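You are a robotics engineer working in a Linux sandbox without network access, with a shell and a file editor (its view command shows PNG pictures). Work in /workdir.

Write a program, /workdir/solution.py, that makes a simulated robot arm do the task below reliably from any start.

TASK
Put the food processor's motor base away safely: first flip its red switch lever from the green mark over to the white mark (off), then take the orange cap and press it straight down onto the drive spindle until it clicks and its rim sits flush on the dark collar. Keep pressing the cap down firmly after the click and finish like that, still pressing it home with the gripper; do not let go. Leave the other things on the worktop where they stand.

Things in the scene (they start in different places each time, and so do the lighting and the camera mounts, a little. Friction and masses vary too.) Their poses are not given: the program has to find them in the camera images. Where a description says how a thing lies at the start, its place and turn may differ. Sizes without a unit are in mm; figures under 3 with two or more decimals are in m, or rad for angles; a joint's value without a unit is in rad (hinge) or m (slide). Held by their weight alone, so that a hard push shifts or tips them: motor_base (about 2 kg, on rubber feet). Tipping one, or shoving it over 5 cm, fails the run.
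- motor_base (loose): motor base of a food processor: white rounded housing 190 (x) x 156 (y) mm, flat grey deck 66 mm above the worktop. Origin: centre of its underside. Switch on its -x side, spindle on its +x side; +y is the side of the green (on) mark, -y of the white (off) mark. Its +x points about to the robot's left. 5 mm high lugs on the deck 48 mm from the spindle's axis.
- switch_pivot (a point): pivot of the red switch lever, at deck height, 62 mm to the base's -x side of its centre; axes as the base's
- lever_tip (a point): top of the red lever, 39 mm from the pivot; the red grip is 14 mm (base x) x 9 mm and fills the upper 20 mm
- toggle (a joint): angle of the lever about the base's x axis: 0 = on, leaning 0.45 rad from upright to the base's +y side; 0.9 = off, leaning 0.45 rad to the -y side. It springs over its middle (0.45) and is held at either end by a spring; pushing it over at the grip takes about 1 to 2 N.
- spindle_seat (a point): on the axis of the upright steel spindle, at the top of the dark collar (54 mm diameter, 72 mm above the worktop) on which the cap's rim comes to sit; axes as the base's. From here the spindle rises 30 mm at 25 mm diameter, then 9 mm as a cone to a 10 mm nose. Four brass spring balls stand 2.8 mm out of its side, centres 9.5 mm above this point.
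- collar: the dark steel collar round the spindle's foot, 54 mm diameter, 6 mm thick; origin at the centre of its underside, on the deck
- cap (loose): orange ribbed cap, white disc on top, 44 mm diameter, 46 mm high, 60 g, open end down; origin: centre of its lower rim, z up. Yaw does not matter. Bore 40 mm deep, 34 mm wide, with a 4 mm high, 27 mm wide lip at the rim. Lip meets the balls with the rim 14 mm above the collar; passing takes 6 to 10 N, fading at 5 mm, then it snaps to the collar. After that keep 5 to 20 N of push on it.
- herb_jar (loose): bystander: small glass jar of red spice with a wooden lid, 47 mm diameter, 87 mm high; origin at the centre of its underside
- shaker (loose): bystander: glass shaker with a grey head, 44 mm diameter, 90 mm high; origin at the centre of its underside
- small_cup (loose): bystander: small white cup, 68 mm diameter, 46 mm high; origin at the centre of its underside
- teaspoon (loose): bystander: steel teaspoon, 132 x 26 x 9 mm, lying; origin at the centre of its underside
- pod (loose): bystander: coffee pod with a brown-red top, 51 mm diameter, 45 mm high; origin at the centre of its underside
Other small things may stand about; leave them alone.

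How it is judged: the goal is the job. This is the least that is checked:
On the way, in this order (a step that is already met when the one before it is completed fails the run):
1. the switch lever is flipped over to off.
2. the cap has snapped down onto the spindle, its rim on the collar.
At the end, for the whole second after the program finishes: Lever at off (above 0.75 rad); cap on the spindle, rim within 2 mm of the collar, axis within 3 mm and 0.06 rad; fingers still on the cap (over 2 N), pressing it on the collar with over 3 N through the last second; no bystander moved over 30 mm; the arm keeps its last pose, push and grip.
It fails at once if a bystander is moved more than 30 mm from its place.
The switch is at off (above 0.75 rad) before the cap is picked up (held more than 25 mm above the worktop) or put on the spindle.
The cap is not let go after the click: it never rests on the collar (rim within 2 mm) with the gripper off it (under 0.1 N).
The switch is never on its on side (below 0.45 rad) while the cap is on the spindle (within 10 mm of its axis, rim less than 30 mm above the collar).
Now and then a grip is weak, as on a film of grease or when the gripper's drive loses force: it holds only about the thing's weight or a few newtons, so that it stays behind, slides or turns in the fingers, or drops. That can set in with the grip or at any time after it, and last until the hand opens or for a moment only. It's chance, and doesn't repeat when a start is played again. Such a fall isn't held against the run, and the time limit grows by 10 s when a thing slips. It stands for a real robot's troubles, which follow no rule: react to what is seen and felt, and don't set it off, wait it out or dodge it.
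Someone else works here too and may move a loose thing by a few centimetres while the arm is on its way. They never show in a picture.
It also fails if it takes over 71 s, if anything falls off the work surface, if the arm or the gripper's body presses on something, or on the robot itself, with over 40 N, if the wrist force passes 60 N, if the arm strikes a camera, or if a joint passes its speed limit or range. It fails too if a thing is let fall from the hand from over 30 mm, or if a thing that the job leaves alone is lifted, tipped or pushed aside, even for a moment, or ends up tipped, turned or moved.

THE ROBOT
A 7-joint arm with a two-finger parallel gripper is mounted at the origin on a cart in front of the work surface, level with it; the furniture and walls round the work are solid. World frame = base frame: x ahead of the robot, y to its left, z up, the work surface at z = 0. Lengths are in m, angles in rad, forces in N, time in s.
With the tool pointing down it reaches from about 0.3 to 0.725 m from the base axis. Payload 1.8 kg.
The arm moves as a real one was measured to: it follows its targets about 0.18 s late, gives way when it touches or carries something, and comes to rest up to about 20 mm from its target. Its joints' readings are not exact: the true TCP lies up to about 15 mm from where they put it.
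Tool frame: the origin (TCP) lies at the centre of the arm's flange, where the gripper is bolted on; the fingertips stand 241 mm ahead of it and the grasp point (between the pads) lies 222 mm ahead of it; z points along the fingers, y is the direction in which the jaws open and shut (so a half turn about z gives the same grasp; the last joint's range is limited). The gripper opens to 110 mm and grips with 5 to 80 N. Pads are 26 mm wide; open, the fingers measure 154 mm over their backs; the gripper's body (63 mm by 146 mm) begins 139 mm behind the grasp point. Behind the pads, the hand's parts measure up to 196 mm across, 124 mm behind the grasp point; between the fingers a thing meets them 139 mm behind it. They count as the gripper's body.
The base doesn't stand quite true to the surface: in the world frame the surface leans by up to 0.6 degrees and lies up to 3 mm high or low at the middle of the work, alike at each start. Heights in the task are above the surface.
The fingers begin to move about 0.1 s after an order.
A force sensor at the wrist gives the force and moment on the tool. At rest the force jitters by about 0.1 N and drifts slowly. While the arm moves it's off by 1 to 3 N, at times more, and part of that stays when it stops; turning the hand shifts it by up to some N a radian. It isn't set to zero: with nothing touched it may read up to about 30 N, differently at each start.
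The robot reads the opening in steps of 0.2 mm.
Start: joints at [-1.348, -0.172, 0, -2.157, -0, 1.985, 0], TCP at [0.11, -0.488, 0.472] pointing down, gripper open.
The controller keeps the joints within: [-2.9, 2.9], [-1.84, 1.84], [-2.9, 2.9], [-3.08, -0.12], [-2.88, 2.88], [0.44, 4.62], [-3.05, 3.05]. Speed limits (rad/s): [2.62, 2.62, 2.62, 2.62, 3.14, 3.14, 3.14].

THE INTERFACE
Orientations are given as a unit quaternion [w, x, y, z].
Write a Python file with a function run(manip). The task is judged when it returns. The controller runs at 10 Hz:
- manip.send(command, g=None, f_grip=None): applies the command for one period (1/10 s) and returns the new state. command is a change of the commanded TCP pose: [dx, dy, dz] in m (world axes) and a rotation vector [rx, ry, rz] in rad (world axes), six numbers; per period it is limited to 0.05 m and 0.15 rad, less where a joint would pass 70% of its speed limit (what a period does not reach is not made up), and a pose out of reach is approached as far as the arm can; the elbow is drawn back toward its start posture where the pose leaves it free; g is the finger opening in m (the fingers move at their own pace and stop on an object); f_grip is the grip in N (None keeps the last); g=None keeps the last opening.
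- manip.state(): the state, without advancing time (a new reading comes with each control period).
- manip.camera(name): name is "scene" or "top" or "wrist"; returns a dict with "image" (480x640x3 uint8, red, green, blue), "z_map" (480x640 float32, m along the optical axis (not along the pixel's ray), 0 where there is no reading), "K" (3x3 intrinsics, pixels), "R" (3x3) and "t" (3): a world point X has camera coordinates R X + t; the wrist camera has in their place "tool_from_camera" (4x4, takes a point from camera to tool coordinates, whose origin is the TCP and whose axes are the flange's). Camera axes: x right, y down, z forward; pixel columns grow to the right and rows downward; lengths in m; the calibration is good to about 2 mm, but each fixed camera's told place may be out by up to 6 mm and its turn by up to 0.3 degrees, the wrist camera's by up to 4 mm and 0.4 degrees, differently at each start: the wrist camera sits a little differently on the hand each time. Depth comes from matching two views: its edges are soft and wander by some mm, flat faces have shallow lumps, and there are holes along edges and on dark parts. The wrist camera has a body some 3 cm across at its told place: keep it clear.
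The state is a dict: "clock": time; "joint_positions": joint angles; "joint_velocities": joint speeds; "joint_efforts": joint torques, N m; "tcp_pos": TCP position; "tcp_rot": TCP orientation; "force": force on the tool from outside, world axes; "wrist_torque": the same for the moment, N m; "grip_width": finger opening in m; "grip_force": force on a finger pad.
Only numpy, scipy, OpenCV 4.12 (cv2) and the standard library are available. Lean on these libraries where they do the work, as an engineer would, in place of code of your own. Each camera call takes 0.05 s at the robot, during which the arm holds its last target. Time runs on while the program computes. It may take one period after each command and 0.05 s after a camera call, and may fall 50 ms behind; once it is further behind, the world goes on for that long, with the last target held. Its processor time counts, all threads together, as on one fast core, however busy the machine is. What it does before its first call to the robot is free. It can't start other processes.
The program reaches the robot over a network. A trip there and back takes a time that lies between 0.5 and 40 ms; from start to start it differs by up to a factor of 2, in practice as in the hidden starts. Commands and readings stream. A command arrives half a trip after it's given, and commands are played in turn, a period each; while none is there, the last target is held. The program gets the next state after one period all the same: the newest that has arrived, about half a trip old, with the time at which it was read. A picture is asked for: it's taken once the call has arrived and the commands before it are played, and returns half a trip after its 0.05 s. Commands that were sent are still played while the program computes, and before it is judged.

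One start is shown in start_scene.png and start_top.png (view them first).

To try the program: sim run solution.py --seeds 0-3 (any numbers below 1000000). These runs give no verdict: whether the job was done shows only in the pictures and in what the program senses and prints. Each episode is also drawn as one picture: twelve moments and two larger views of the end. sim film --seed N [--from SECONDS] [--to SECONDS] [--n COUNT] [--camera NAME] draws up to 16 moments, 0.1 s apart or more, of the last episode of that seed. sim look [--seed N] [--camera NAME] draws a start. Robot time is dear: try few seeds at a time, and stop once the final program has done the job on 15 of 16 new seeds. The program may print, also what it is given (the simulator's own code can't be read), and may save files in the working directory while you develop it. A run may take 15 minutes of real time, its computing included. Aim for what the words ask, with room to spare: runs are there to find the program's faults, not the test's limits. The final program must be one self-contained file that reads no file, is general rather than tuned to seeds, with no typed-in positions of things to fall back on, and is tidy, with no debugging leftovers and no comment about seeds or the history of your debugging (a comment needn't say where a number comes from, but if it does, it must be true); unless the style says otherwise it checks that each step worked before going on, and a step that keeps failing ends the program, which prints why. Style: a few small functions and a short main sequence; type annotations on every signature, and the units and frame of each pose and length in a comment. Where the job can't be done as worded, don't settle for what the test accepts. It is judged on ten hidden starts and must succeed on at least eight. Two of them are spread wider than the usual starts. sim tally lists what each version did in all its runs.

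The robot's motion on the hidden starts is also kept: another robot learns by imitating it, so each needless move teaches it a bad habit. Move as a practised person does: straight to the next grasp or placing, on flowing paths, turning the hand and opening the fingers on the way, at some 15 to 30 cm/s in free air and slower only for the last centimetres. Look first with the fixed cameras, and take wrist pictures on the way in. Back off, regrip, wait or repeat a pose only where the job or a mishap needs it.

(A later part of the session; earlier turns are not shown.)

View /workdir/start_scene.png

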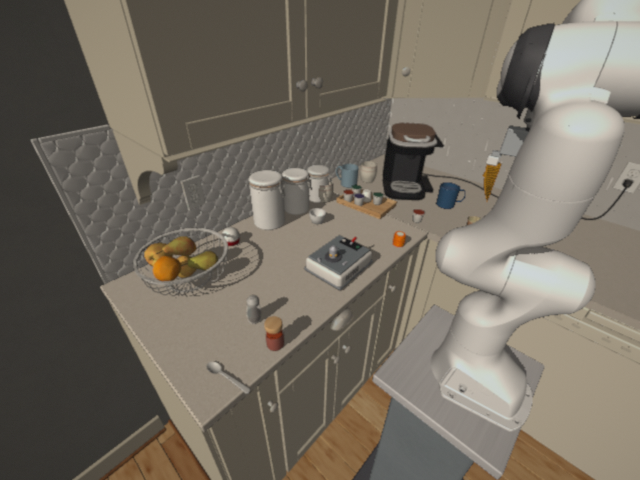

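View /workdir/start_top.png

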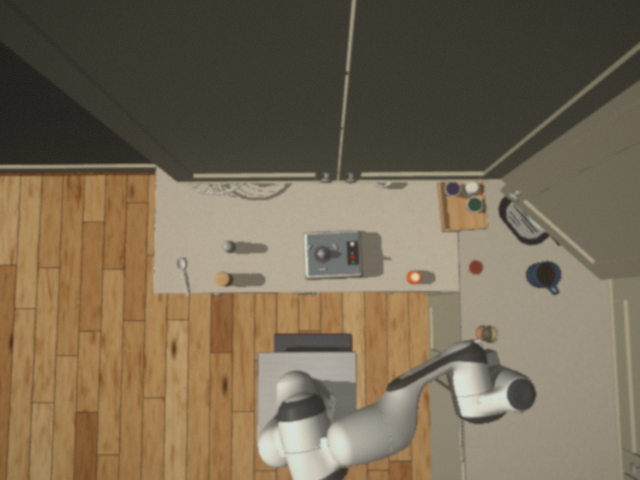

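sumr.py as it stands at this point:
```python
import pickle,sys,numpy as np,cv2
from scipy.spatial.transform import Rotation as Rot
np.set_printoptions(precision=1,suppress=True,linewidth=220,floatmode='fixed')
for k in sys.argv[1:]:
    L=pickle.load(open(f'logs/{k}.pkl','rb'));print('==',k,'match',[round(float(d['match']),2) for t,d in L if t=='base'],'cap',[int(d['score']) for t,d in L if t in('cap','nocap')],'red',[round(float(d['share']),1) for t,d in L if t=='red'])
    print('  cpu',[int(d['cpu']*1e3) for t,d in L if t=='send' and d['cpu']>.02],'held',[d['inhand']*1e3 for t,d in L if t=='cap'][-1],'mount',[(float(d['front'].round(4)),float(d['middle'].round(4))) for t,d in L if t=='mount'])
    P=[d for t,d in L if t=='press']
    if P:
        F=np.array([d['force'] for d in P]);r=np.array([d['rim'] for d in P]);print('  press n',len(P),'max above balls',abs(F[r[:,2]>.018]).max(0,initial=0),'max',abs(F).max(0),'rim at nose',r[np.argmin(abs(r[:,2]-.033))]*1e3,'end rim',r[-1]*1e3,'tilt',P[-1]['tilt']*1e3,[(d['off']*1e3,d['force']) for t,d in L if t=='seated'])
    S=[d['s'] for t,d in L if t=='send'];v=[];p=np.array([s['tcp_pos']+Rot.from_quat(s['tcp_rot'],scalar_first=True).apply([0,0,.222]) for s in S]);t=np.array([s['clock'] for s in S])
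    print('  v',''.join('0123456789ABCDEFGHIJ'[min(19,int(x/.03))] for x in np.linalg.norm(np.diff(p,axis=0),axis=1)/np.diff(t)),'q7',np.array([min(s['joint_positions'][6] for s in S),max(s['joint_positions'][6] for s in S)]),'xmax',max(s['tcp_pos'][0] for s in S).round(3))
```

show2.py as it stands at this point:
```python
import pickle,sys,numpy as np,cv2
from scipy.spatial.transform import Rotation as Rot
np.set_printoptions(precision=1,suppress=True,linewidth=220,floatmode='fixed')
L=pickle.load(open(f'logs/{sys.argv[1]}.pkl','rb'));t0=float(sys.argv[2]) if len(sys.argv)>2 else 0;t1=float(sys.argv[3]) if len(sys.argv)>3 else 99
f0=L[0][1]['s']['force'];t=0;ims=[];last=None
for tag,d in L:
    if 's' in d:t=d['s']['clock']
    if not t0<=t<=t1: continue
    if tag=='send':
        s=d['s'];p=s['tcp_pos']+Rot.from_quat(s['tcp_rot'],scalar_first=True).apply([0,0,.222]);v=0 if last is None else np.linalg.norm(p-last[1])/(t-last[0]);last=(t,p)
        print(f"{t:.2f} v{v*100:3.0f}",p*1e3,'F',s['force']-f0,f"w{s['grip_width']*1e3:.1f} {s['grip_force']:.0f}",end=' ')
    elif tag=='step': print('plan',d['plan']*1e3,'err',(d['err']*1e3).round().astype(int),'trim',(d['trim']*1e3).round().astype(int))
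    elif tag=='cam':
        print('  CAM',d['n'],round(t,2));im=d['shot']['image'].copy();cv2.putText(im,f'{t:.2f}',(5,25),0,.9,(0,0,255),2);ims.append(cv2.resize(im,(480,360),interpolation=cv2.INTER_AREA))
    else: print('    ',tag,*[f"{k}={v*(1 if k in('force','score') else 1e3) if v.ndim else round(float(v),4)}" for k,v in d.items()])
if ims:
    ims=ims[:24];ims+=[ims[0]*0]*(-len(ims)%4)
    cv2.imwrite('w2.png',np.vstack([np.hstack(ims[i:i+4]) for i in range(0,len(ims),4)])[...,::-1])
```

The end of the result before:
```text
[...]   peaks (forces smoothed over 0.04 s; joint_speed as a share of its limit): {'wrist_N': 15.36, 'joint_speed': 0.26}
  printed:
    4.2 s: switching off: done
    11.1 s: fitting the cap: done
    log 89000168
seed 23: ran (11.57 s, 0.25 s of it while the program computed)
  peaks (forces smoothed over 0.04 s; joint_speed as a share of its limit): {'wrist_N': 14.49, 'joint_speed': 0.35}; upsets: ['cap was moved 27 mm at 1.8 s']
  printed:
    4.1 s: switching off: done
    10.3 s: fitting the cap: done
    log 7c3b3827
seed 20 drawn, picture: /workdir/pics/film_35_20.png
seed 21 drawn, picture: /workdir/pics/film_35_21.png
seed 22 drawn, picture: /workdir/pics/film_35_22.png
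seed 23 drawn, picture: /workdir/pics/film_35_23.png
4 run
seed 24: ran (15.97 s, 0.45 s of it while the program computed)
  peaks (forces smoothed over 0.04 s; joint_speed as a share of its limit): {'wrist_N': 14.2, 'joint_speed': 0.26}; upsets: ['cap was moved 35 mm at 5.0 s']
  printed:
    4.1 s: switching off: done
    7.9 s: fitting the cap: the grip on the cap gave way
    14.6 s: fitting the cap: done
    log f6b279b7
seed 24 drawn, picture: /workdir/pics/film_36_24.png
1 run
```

```bash
cd /workdir; python3 sumr.py 07012400 fa287827 89000168 7c3b3827 f6b279b7 | grep -v cpu; python3 show2.py 07012400 1.9 4.6 | cut -c1-125;  python3 show2.py f6b279b7 7.8 10.5 | cut -c1-100; sed -n '/^# -* moving/,$p' solution.py | sed -n '/^def glide/,$p'
```

View /workdir/pics/film_35_20.png

```text
== 07012400 match [0.25, 0.45, 0.43, 0.49, 0.58, 0.58, 0.59] cap [140, 0, 135, 137, 128, 128, 129, 134] red [0.0, 1.0]
  press n 21 max above balls [0.4 0.8 0.3] max [ 2.3  0.9 11.9] rim at nose [-1.2  1.5 34.3] end rim [-2.0  1.9  0.4] tilt [ 1.3 -5.0  0.5] [(array([-2.6,  0.9, 53.3]), array([-0.1,  0.1,  0.2])), (array([0.5, 1.0, 0.9]), array([ 0.5,  0.7, 12.2]))]
  v 1468889999888889655421112221221011123357898888899888888666423212332100002336899989999988973443221111110000011000000 q7 [-0.0  1.6] xmax 0.561
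== fa287827 match [0.31, 0.49, 0.4, 0.45, 0.59, 0.58, 0.58] cap [111, 151, 158, 165, 159, 160, 159, 159] red [0.0, 1.0]
  press n 21 max above balls [1.2 2.5 3.9] max [ 7.9  3.3 27.7] rim at nose [-0.5 -1.4 33.0] end rim [-1.1  2.5  1.0] tilt [ 0.1 -4.4 -2.1] [(array([-0.3,  0.5, 50.9]), array([-0.1, -0.6, -0.3])), (array([0.1, 0.4, 1.3]), array([ 2.0,  0.4, 10.7]))]
  v 04788899998888888655311122212211111223578887875233331000023368999988873443221111210000120000000 q7 [-0.0  1.8] xmax 0.49
== 89000168 match [0.32, 0.44, 0.42, 0.09, 0.6, 0.61, 0.61] cap [111, 161, 146, 132, 132, 129, 130, 129] red [0.0, 1.0]
  press n 22 max above balls [1.9 2.8 6.8] max [ 2.4  2.8 12.6] rim at nose [-0.2 -1.4 35.1] end rim [-1.5  2.3  0.1] tilt [-0.9 -8.2  7.3] [(array([-2.4,  0.3, 49.8]), array([ 0.8,  0.2, -0.5])), (array([0.5, 0.5, 0.6]), array([ 0.6,  0.7, 12.5]))]
  v 14678999988888888866642112221221011122257998889867752112332100002343689998555411111101210000020000000 q7 [-0.0  1.9] xmax 0.517
== 7c3b3827 match [0.29, 0.46, 0.46, 0.58, 0.61, 0.6, 0.58] cap [94, 137, 139, 135, 134, 133, 132, 132] red [0.0, 1.0]
  press n 19 max above balls [0.9 0.9 0.4] max [ 2.6  1.3 12.5] rim at nose [-3.0  0.6 33.0] end rim [-1.0  1.6 -0.5] tilt [-2.2 -0.5 -0.9] [(array([-0.4,  2.3, 51.1]), array([-0.0, -0.5,  0.2])), (array([-0.7,  0.6,  1.3]), array([-2.2,  1.1, 11.9]))]
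  v 0478889999888886564111222112211111223578987775333310000134468999999844431111111100000002000 q7 [-0.0  1.7] xmax 0.537
== f6b279b7 match [0.34, 0.52, 0.43, 0.07, 0.58, 0.58, 0.59] cap [112, 161, 165, 163, 163, 146, 164, 164, 161, 161, 161, 161] red [0.0, 1.0]
  press n 22 max above balls [2.3 0.6 9.5] max [ 5.5  2.1 27.1] rim at nose [ 0.6  0.9 35.2] end rim [-1.9  2.1  0.1] tilt [ 0.3 -4.4  2.4] [(array([ 0.2,  2.5, 48.2]), array([-0.1,  0.5,  0.2])), (array([0.2, 0.9, 0.6]), array([ 0.3,  1.1, 10.8]))]
  v 14688999988888885554212221122001112236788889998888665333321000023479988866533344566432110000000002347898665421111111110000011000000 q7 [0.0 1.9] xmax 0.496
  CAM wrist 1.92
     base match=0.2481 seat=[ 478.0 -111.0   76.2] yaw=1.5652
2.02 v  0 [ 417.7 -243.4  195.2] F [1.5 1.5 0.1] w72.0 0 plan [ 452.4 -221.4  180.4] err [ 1 -2  2  9  5  1] trim [-3  1  1  
2.12 v 19 [ 430.4 -233.0  185.6] F [ 0.3 -0.2  0.0] w72.0 0 plan [ 464.9 -213.0  171.5] err [5 0 3 5 1 2] trim [-3  1  1  4  
2.22 v 17 [ 443.0 -224.8  177.0] F [0.2 0.2 0.3] w72.0 0 plan [ 472.5 -208.0  159.2] err [ 8  2  4  8 -6  3] trim [-3  1  1  
2.32 v 18 [ 455.0 -215.5  168.1] F [0.6 0.3 0.2] w72.0 0 plan [ 475.1 -206.4  152.2] err [ 9  2  4 14 -5  2] trim [-2  1  1  
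  CAM wrist 2.38
     base match=0.4454 seat=[ 477.0 -108.6   79.3] yaw=1.5962
2.48 v 13 [ 465.9 -205.3  153.4] F [ 0.4  1.2 -0.7] w72.0 0 plan [ 477.5 -203.8  151.4] err [ 8 -2  2 10 -5  0] trim [-2  1  
2.58 v  6 [ 468.9 -202.8  148.7] F [-0.2  0.6 -1.0] w72.0 0 plan [ 477.7 -203.7  150.5] err [ 7 -3  3  5 -6 -1] trim [-1  1  
2.67 v  3 [ 471.9 -202.7  147.8] F [0.3 0.5 0.4] w72.0 0 plan [ 477.8 -203.8  141.5] err [ 6 -1  4  4 -6  3] trim [-1  1  2  
2.77 v  3 [ 474.3 -204.3  146.1] F [-0.1  0.7  0.7] w72.0 0 plan [ 478.0 -204.1  131.5] err [ 3  1  4  5 -1  5] trim [-1  1  
2.88 v  6 [ 476.5 -205.9  141.0] F [0.4 0.4 0.7] w72.0 0 plan [ 478.1 -204.3  121.5] err [1 2 1 6 2 2] trim [-1  1  2  6 -2 -
2.98 v  8 [ 477.9 -206.3  133.3] F [0.3 0.1 1.0] w72.0 0 plan [ 478.2 -204.3  117.7] err [ 0  2 -1  4  2  1] trim [-1  1  2  
3.08 v  8 [ 478.2 -205.7  124.9] F [ 0.3 -0.3 -0.1] w72.0 0 plan [ 484.9 -204.2  118.4] err [ 0  1 -2  1  1  0] trim [-1  1  
3.17 v  6 [ 478.0 -204.0  119.1] F [-1.1  0.3 -1.1] w72.0 0 plan [ 492.7 -203.9  119.9] err [ 0  0 -1 -4 -7  0] trim [-1  1  
3.27 v  5 [ 482.6 -202.8  117.8] F [-0.1  0.2 -0.3] w72.0 0 plan [ 500.6 -203.7  121.5] err [ 2 -1  1 -5 -8 -1] trim [-1  1  
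3.38 v  7 [ 489.7 -202.0  118.9] F [-0.2  0.4 -0.1] w72.0 0 plan [ 508.4 -203.5  123.0] err [ 2 -2  1 -4 -5 -2] trim [ 0  1  
3.48 v  8 [ 497.0 -201.7  120.8] F [-1.8 -0.2  0.6] w72.0 1 plan [ 512.9 -203.3  123.9] err [ 3 -2  1 -4 -5 -2] trim [ 0  1  
3.58 v  3 [ 500.3 -201.9  121.7] F [-2.4  0.3  1.6] w72.0 1 plan [ 514.3 -203.3  124.2] err [  7  -2   1  -5 -13  -2] trim [ 
3.67 v  3 [ 503.0 -202.1  122.6] F [-2.7  1.0  1.9] w72.0 1 plan [ 514.8 -203.3  124.3] err [  9  -1   1  -7 -17  -1] trim [ 
3.77 v  3 [ 506.3 -202.3  123.5] F [-1.6  0.7  1.7] w72.0 1 plan [ 515.0 -203.3  124.3] err [  8  -1   1  -6 -15  -1] trim [ 
3.88 v  4 [ 509.9 -202.3  124.3] F [-0.7  0.5  0.9] w72.0 0 plan [ 515.0 -203.3  132.4] err [  5  -1   0  -5 -13  -1] trim [ 
3.98 v  5 [ 513.7 -202.6  126.7] F [ 0.5  0.5 -0.8] w72.0 0 plan [ 515.0 -203.3  144.4] err [ 1 -1 -2 -4 -8 -2] trim [ 1  0  
4.08 v  7 [ 516.2 -203.4  132.8] F [ 0.7  0.5 -0.6] w72.0 0 plan [ 515.0 -203.3  156.4] err [-1  0 -1 -4 -6 -2] trim [ 1  0  
  CAM wrist 4.14
     base match=0.4315 seat=[ 479.8 -106.2   79.0] yaw=1.5898
     red share=0.0
     red share=1.0
4.24 v  9 [ 517.7 -204.8  148.0] F [ 0.4 -0.7  0.2] w72.0 0 plan [ 516.7 -187.7  172.3] err [-3  2  3 -3 -5 -3] trim [ 1  0  
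4.34 v  9 [ 517.5 -201.5  156.8] F [-0.1 -1.6 -1.0] w72.0 0 plan [ 518.6 -170.0  179.2] err [-2  4  5 -3 -4 -1] trim [ 1  0  
4.44 v 17 [ 518.5 -188.0  166.4] F [ 0.6 -1.4 -0.2] w72.0 0 plan [ 521.3 -146.0  181.1] err [ -2  -1   5  -4  -7 -13] trim [ 
4.54 v 22 [ 520.3 -167.3  174.8] F [1.2 1.1 1.2] w72.0 0 plan [ 524.3 -119.2  180.7] err [ -2  -4   4  -3  -6 -19] trim [ 1  
7.83 v  0 [430.9  82.8 148.3] F [-0.8  0.5 -0.6] w41.6 45 plan [439.9  43.7 175.2] err [  0   9  -1 
7.92 v 25 [435.0  63.4 164.2] F [-0.5  0.6  0.9] w43.2 5 plan [444.8  17.8 181.0] err [ 0  6 -2  3 -
  CAM wrist 7.98
     cap score=163.0 radius=0.012 at=[435.0  66.6 179.9] inhand=[ -4.7   0.0 -14.7]
8.08 v 25 [443.2  27.6 180.6] F [ 0.6 -1.0  1.0] w43.2 5 plan [450.1  -9.7 176.3] err [-1  4 -3  4  
8.18 v 18 [446.2   9.4 181.5] F [0.3 0.2 0.5] w43.2 5 plan [452.5 -22.0 169.9] err [ 0  0 -2  1  8 -
8.28 v 18 [449.5  -8.1 177.3] F [-0.8 -0.9 -0.1] w43.2 5 plan [453.4 -26.8 161.8] err [ 0  0 -1  3 1
8.38 v 15 [451.2 -21.2 169.9] F [-0.2 -1.9 -0.9] w43.2 5 plan [452.8 -23.6 153.9] err [ 1  0  1  0 1
8.48 v 10 [452.2 -26.0 160.9] F [-0.1 -1.3 -0.6] w43.2 5 plan [450.8 -13.1 148.7] err [ 1  0  2 -1  
8.58 v  9 [452.1 -22.3 152.5] F [ 0.3 -1.2 -1.2] w43.2 5 plan [448.2   0.5 146.1] err [ 1 -2  2  1  
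8.68 v 12 [450.7 -11.8 147.3] F [ 0.0  0.0 -0.7] w43.2 5 plan [446.3  11.6 136.0] err [ 0 -2  2  1 -
8.78 v 14 [449.9   1.6 143.1] F [0.5 0.5 0.4] w43.2 5 plan [445.6  18.1 119.5] err [-1 -2  3  1  3  
8.88 v 14 [449.3  12.3 134.0] F [0.4 1.4 0.5] w43.2 5 plan [446.2  18.3  98.3] err [-3 -2  3  1 10 -
8.98 v 16 [448.4  17.6 119.2] F [-0.5  2.3 -0.0] w43.2 5 plan [447.9  12.7  78.9] err [-3  0  2  1 1
9.08 v 18 [447.2  16.9 100.8] F [-0.2  0.8 -1.1] w43.2 5 plan [448.8   9.9  67.0] err [-1  1  0  0 1
9.18 v 18 [446.1  13.1  83.1] F [ 0.3  0.3 -1.4] w43.2 5 plan [449.0   9.9  61.0] err [ 2  0 -2  0  
9.28 v 14 [445.6  10.8  69.5] F [ 0.2 -0.4 -1.9] w43.2 5 plan [449.2   9.8  55.0] err [ 3 -1 -1  0  
9.38 v 10 [446.4  10.9  59.8] F [-0.1  0.3 -0.7] w43.2 5 plan [449.4   9.7  49.0] err [ 3 -1  2 -1  
9.48 v  8 [447.5  11.1  52.3] F [-0.3  0.0 -0.5] w43.2 5 plan [449.6   9.7  43.0] err [ 2 -1  3 -1  
9.58 v  6 [448.1  11.3  46.5] F [ 0.4 -0.1 -0.7] w43.2 5 plan [449.7   9.7  40.7] err [ 1 -2  3 -1 -
9.68 v  4 [448.1  11.2  42.3] F [-0.3 -0.0 -0.7] w43.2 5 plan [449.7   9.7  39.9] err [ 1 -2  1 -1 -
9.78 v  2 [448.1  11.0  40.7] F [-1.7  0.2  3.6] w40.4 45 plan [449.7   9.7  39.9] err [ 2 -1  0 -1 
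9.88 v  0 [448.2  10.9  40.7] F [0.1 0.3 0.1] w61.6 0 plan [449.7   9.7  39.9] err [ 1 -1 -1 -1 -2 -
9.98 v  0 [448.2  10.5  40.7] F [-0.0  0.4  0.1] w70.8 0 plan [449.7   9.7  39.9] err [ 1 -1 -1 -1 -
  CAM wrist 10.05
     cap score=146.0 radius=0.0119 at=[447.6  15.9  53.2] inhand=[ -5.4  -0.1 -12.5]
  CAM wrist 10.25
     cap score=164.0 radius=0.0119 at=[447.5  16.1  53.1] inhand=[ -6.0  -0.0 -12.5]
10.35 v  0 [448.2   9.9  40.7] F [-0.0  0.2  0.0] w72.0 0 plan [448.0  15.6  42.0] err [ 1  2  0 -2 
10.45 v  1 [447.9  10.8  40.7] F [-0.0 -0.6 -0.5] w72.0 0 plan [448.0  15.6  42.0] err [ 1  3  1 -2 
def glide(arm: Arm, scene: Scene, goal: Pose, funnel: Funnel, may_enter: bool = True) -> bool:
    """One period of a flowing move over the obstacles and down on goal (world frame); True on arrival."""
    axis, gap = scene.up, goal.pos - arm.plan.pos
    above = -gap @ axis
    across = gap + above * axis
    distance = np.linalg.norm(across)
    in_line = distance < funnel.play and (goal.rot * arm.plan.rot.inv()).magnitude() < 0.1
    on_track = distance + np.linalg.norm(arm.error[:2]) < funnel.play or above < funnel.entry - 0.005
    facing = goal.rot
    if may_enter and in_line and on_track:
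        velocity = homing(across, SPEED) + homing(-above * axis, max(funnel.speed, (above - funnel.entry) / 0.2))
    else:
        obstacles, heading = scene.obstacles(), across[:2] / max(distance, 1e-9)
        offsets = obstacles[:, :2] - arm.plan.pos[:2]
        ahead = np.clip(offsets @ heading, 0, distance)
        in_way = (np.linalg.norm(offsets - ahead[:, None] * heading, axis=1) < 0.075) & (distance > 0.02)
        needs = obstacles[in_way, 2] + HEADROOM + funnel.reach - scene.height(goal.pos)  # m above the goal
        ahead, needs = np.append(ahead[in_way], distance), np.append(needs, funnel.entry)
        free_run = max(ahead[needs > above + HEADROOM / 2].min(initial=np.inf) - 0.05, 0.0)
        level = needs.max() + min(0.4 * distance, max(0.015, above - needs.max()))
        velocity = homing(limited(across, free_run), SPEED) + homing((level - above) * axis, SPEED)
        facing = goal.rot if free_run > 0 else arm.plan.rot
    arm.step(limited(velocity, SPEED), facing)
    return may_enter and np.linalg.norm(goal.pos - arm.plan.pos) < 0.003


def approach(arm: Arm, scene: Scene, goal: Pose, funnel: Funnel, aim: Callable[[View], Pose | None]) -> Pose:
    """Glide to goal, aiming anew from wrist pictures on the way in; returns the last goal (world frame)."""
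    seen, next_look, deadline = False, arm.clock, arm.clock + 7
    while True:
        offset = arm.hand.pos - goal.pos
        near = np.linalg.norm(offset[:2]) < 0.12
        if near and arm.clock >= next_look and (offset[2] > funnel.entry or not seen):
            update = aim(arm.look())
            seen, goal, next_look = update is not None, update or goal, arm.clock + 0.35
        if glide(arm, scene, goal, funnel, may_enter=seen):
            return goal
        if np.linalg.norm(arm.force) > 12:
            raise Mishap("the hand met something on its way")
        if arm.opening == 0 and not (arm.has_cap if near else arm.grips_firmly):
            raise Mishap("the grip on the cap gave way")
        if arm.clock > deadline:
            raise Mishap("the hand could not line up")


def settle(arm: Arm, goal: Pose, speed: float, within: float) -> None:
    """Move straight at speed m/s until the hand is within so many m of goal (world frame), for 1.2 s at most."""
    for _ in range(12):
        if np.linalg.norm(goal.pos - arm.hand.pos) < within:
            return
        arm.step(homing(goal.pos - arm.plan.pos, speed), goal.rot)


def rise(arm: Arm, height: float) -> None:
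    """Start upward, and return still moving once the hand has risen by height m or its grip gives way."""
    target = arm.hand.pos[2] + height
    for _ in range(15):
        if arm.hand.pos[2] > target or (arm.opening == 0 and not arm.grips_firmly):
            return
        arm.step(homing((target + 0.05 - arm.plan.pos[2]) * UP, 0.12), arm.plan.rot)


def work_fingers(arm: Arm, opening: float, touching: bool = False) -> None:
    """Hold still while the fingers go to an opening (m), or close on the cap if it is 0."""
    arm.opening = opening
    for _ in range(5):
        arm.step(np.zeros(3), arm.plan.rot, touching)
        if arm.grips_firmly or abs(arm.state["grip_width"] - opening) < 0.005:
            return


def persist(arm: Arm, job: str, attempt: Callable[[], None], recover: Callable[[], None]) -> None:
    """Make an attempt, recovering from each mishap, until it works or has failed too often."""
    for _ in range(TRIES):
        try:
            attempt()
            print(f"{arm.clock:.1f} s: {job}: done")
            return
        except Mishap as mishap:
            print(f"{arm.clock:.1f} s: {job}: {mishap}")
            recover()
    raise Failure(f"{job} failed {TRIES} times")


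# ---------------------------------------------------------------- the switch

def astride_lever(scene: Scene, y: float, z: float) -> Pose:
    """Hand pose (world frame) with the on-side finger's inner tip at (y, z) m from the pivot (base frame).

    The hand leans back from the push, which keeps the wrist clear of the furniture behind the base.
    """
    tip = Pose(PIVOT + [0.0, y, z], Rotation.from_euler("x", -0.13))
    return scene.base * tip * pointing_down(np.array([0.0, -OPENING / 2, GRASP_TO_TIP]), np.pi)


def flip_switch(arm: Arm, scene: Scene) -> None:
    """Come down astride the lever, sweep it over with a pad that rises with its tip, and check it."""
    start, end = (0.034, 0.017), (-0.003, 0.025)  # m, see astride_lever
    funnel = Funnel(entry=LEVER_TOP_Z + 0.012 - DECK_Z - start[1], play=0.008, speed=0.10, reach=0.024)
    approach(arm, scene, astride_lever(scene, *start), funnel,
             lambda view: astride_lever(scene, *start) if scene.update_base(view) else None)
    settle(arm, astride_lever(scene, *end), 0.08, 0.011)
    rise(arm, 0.006)
    view = arm.look()
    scene.update_base(view)
    if shows_red(view, scene.base.at(GRIP_ON)) or not shows_red(view, scene.base.at(GRIP_OFF)):
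        raise Mishap("the lever does not show at the white mark")


# ---------------------------------------------------------------- the cap

def grasp_pose(scene: Scene, preferred: float, clearance: float) -> Pose:
    """Hand pose (world frame) on the cap, turned least from the preferred yaw (rad) while keeping
    the fingers a clearance (m) from its neighbours, or as far from them as can be."""
    cap, obstacles = scene.worktop.inv().at(scene.cap), scene.obstacles()
    behind = scene.overhang[np.abs(scene.overhang[:, 1] - cap[1]) < 0.04, 0].min(initial=np.inf) - cap[0]
    lean = np.clip((WRIST_ROOM - behind) / WRIST_HEIGHT, 0.0, 0.2)  # rad, to keep the wrist off the furniture
    bearing = np.arctan2(cap[1], cap[0])
    preferred = bearing + np.angle(np.exp(1j * (preferred - bearing)))
    yaws = bearing + np.linspace(-2.4, 2.4, 97)  # within the last joint's range
    yaws = yaws[np.cos(yaws) > 0.6] if lean > 0 else yaws
    tall = obstacles[obstacles[:, 2] > cap[2] - GRASP_DEPTH - GRASP_TO_TIP - 0.004]
    offsets = (tall[:, :2] - cap[:2]) @ [1, 1j]
    offsets = offsets[np.abs(offsets) < 0.15] * np.exp(-1j * yaws)[:, None]
    beyond_finger = np.maximum(np.abs(np.abs(offsets.imag) - OPENING / 2 - 0.012) - 0.012, 0)
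    room = np.hypot(offsets.real, beyond_finger).min(axis=1, initial=1.0) - PAD_HALF_WIDTH
    yaws = yaws[room > min(clearance, room.max() - 0.004)]
    yaw = yaws[np.abs(yaws - preferred).argmin()]
    return scene.worktop * pointing_down(cap - GRASP_DEPTH * UP, yaw, lean / np.cos(yaw))


def grasp_cap(arm: Arm, scene: Scene) -> Array:
    """Come down on the cap and close the fingers; returns the centre of its top (m, hand frame)."""
    goal = grasp_pose(scene, arm.plan.yaw, 0.030)

    def aim(view: View) -> Pose | None:
        nonlocal goal
        cap = find_cap(view, scene.cap, 0.09)
        if cap is not None:
            scene.worktop, scene.cap = view.worktop, cap
            goal = grasp_pose(scene, goal.yaw, 0.018)
            return goal
        if np.linalg.norm((goal.pos - view.hand.pos)[:2]) < 0.015:
            raise Mishap("the cap is not where it stood")
        return None

    approach(arm, scene, goal, Funnel(entry=GRASP_DEPTH + GRASP_TO_TIP + 0.012, play=0.008, speed=0.12), aim)
    settle(arm, goal, 0.05, 0.008)
    work_fingers(arm, 0.0)
    if not arm.grips_firmly:
        raise Mishap("the fingers got no firm hold of the cap")
    scene.pitch = float(np.arcsin(arm.hand.rot.inv().apply(scene.up)[0]))
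    return arm.hand.inv().at(scene.cap)


def cap_in_hand(view: View) -> Array | None:
    """Centre of the cap's top (m, hand frame), or None if it is not between the fingers."""
    cap = find_cap(view, view.hand.at(-GRASP_DEPTH * UP), 0.02)
    return None if cap is None else view.hand.inv().at(cap)


def lift_cap(arm: Arm, held: Array) -> Array:
    """Start lifting and check that the cap comes along; held and the result: its top (m, hand frame)."""
    rise(arm, 0.008)
    now = cap_in_hand(arm.look()) if arm.grips_firmly else None
    if now is None or abs(now[2] - held[2]) > 0.005:
        raise Mishap("the cap did not come up with the fingers")
    return now


def over_seat(scene: Scene, held: Array, yaw: float, height: float) -> Pose:
    """Hand pose (world frame) at yaw (rad, base frame) that puts the cap, whose top is at held
    (m, hand frame), on the spindle's axis with its rim height m above the seat."""
    return scene.base * pointing_down(SEAT + (height + CAP_HEIGHT) * UP, yaw, scene.pitch) * flat(*-held)


def carry_cap(arm: Arm, scene: Scene, lifted: Array) -> None:
    """Bring the cap, whose top was at lifted (m, hand frame) as it came up, to the spindle's nose."""
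    yaw = np.clip((scene.base.inv() * arm.plan).yaw % (2 * np.pi), np.pi - 0.6, np.pi + 0.6)  # switch plate in view

    def aim(view: View) -> Pose | None:
        held = cap_in_hand(view)
        if held is None or np.linalg.norm((held - lifted)[:2]) > 0.004:
            raise Mishap("the cap turned in the fingers")
        return over_seat(scene, held, yaw, SPINDLE_HEIGHT) if scene.update_base(view) else None

    funnel = Funnel(entry=0.012, play=0.004, speed=0.06, reach=CAP_HEIGHT - GRASP_DEPTH)
    approach(arm, scene, over_seat(scene, lifted, yaw, SPINDLE_HEIGHT), funnel, aim)


def bear_down(arm: Arm, goal: Pose, axis: Array) -> None:
    """Press on along axis to goal (both in the world frame), yielding sideways, until the push is
    steady or the cap slides in the fingers."""
    give, push, steady, rim = np.zeros(3), 0.0, 0, np.inf  # m; N; periods; m
    for _ in range(35):
        load = -arm.force @ axis  # N
        side = arm.force + load * axis
        last_rim, rim = rim, (goal.pos - arm.hand.pos) @ axis  # m above the seat
        steady = steady + 1 if rim < 0.003 and abs(load - PRESS_FORCE) < 2 else 0
        if steady >= 3 or rim < -0.004 or (rim < 0.018 and not arm.grips_firmly):
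            return
        if rim < 0.020 and last_rim - rim < 0.002:
            push = np.clip(push + np.clip(0.4 * (PRESS_FORCE - load), -2, 2), 0, PRESS_FORCE + 5)
        give += 0.0003 * (side - limited(side, 1.5))
        gap = goal.pos + give - arm.plan.pos
        descent = np.clip(0.008 * (PRESS_FORCE + 5 - load), 0, 0.05)  # m/s
        arm.push = push * axis
        along = (gap @ axis) * axis
        arm.step(homing(gap - along, 0.03) + homing(along, descent), goal.rot, touching=True)


def renew_grip(arm: Arm, goal: Pose) -> None:
    """Grip the seated cap afresh at goal (world frame), one finger leaning on it all the while."""
    sideways = goal.rot.apply([0.0, 1.0, 0.0])
    arm.plan, arm.push = arm.hand, 5.0 * sideways
    for _ in range(3):
        arm.step(np.zeros(3), goal.rot, touching=True)
    for slack in np.array([0, 0, 1, 3, 5, 7, 9, 9, 9, 7, 5, 3, 1, -1]) / 1000:  # m beyond the cap's width
        arm.opening = 2 * CAP_RADIUS + slack
        arm.step(homing(goal.pos + slack / 2 * sideways - arm.plan.pos, 0.03), goal.rot, touching=True)
    work_fingers(arm, 0.0, touching=True)


def inspect_cap(arm: Arm, scene: Scene) -> tuple[Array, Array]:
    """From one wrist picture: the cap's top (m, hand frame) and its rim's offset from the seat (m, base axes)."""
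    view = arm.look()
    scene.update_base(view)
    held = cap_in_hand(view)
    if held is None:
        raise Mishap("the cap is no longer between the fingers")
    return held, scene.off_seat(view.hand.at(held))


def ease_off(arm: Arm) -> None:
    """Stop pushing, and stay where the hand is."""
    arm.plan, arm.push, arm.velocity = arm.hand, np.zeros(3), np.zeros(3)
    for _ in range(3):
        arm.step(np.zeros(3), arm.plan.rot, touching=True)


def press_cap(arm: Arm, scene: Scene) -> None:
    """Press the cap home, and check that it is seated and that the fingers bear on it."""
    yaw = (scene.base.inv() * arm.plan).yaw
    held, _ = inspect_cap(arm, scene)
    for _ in range(TRIES):
        bear_down(arm, over_seat(scene, held, yaw, 0.0), -scene.up)
        now, off = inspect_cap(arm, scene)
        if np.linalg.norm(off) > 0.004:
            ease_off(arm)
            if inspect_cap(arm, scene)[1][2] > 0.007:
                raise Mishap("the cap did not go home")
        elif not arm.grips_firmly or held[2] - now[2] > 0.003:
            print(f"{arm.clock:.1f} s: the cap is home, but the fingers slide on it")
            renew_grip(arm, over_seat(scene, held, yaw, 0.0))
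        elif abs(arm.force[2] - PRESS_FORCE) < 4:
            return
    raise Failure("the cap is on the spindle, but the fingers cannot keep it pressed home")


def fit_cap(arm: Arm, scene: Scene) -> None:
    """Take the cap, bring it to the spindle unless it already sits there, and press it home."""
    held = grasp_cap(arm, scene)
    if not scene.on_spindle(scene.cap):
        carry_cap(arm, scene, lift_cap(arm, held))
    press_cap(arm, scene)


def set_down(arm: Arm, scene: Scene, held: Array) -> None:
    """Stand the cap, whose top is at held (m, hand frame), on the first free spot between the hand
    and the place it came from."""
    stop = arm.plan.pos + arm.velocity * np.linalg.norm(arm.velocity) / ACCELERATION
    if scene.height(scene.cap) < CAP_HEIGHT + 0.01:
        for spot in scene.worktop.inv().at(np.linspace(stop, scene.cap, 12))[:, :2]:
            if np.linalg.norm(scene.obstacles()[:, :2] - spot, axis=1).min() > 0.07:
                scene.cap = scene.worktop.at(np.append(spot, CAP_HEIGHT))
                break
    yaw = grasp_pose(scene, arm.plan.yaw, 0.018).yaw
    goal = scene.worktop * pointing_down(scene.worktop.inv().at(scene.cap), yaw, scene.pitch) * flat(*-held)
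    funnel = Funnel(entry=0.02, play=0.015, speed=0.06, reach=CAP_HEIGHT)
    for _ in range(50):
        if glide(arm, scene, goal, funnel):
            settle(arm, goal, 0.03, 0.004)
            return
        if not arm.has_cap or arm.force[2] > 5:
            return


def release_cap(arm: Arm, scene: Scene) -> None:
    """After a mishap: set the cap down if it hangs in the fingers, open them and find it again."""
    if arm.push.any() or np.linalg.norm(arm.force) > 5:
        ease_off(arm)
    if arm.has_cap:
        view = arm.look()
        held = cap_in_hand(view)
        held = -GRASP_DEPTH * UP if held is None else held
        top = view.hand.at(held)
        if top[2] - scene.cap[2] > 0.004 and not scene.on_spindle(top):
            set_down(arm, scene, held)
    work_fingers(arm, OPENING)
    scene.cap = locate_cap(map(arm.look, ("wrist", "top", "scene")))


def run(manip: Any) -> None:
    try:
        arm = Arm(manip)
        scene = survey(arm)
        surveyed = scene.base
        persist(arm, "switching off", lambda: flip_switch(arm, scene), lambda: rise(arm, 0.02))
        scene.reconcile(surveyed)
        persist(arm, "fitting the cap", lambda: fit_cap(arm, scene), lambda: release_cap(arm, scene))
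    except Failure as failure:
        print(f"Stopped: {failure}")
```

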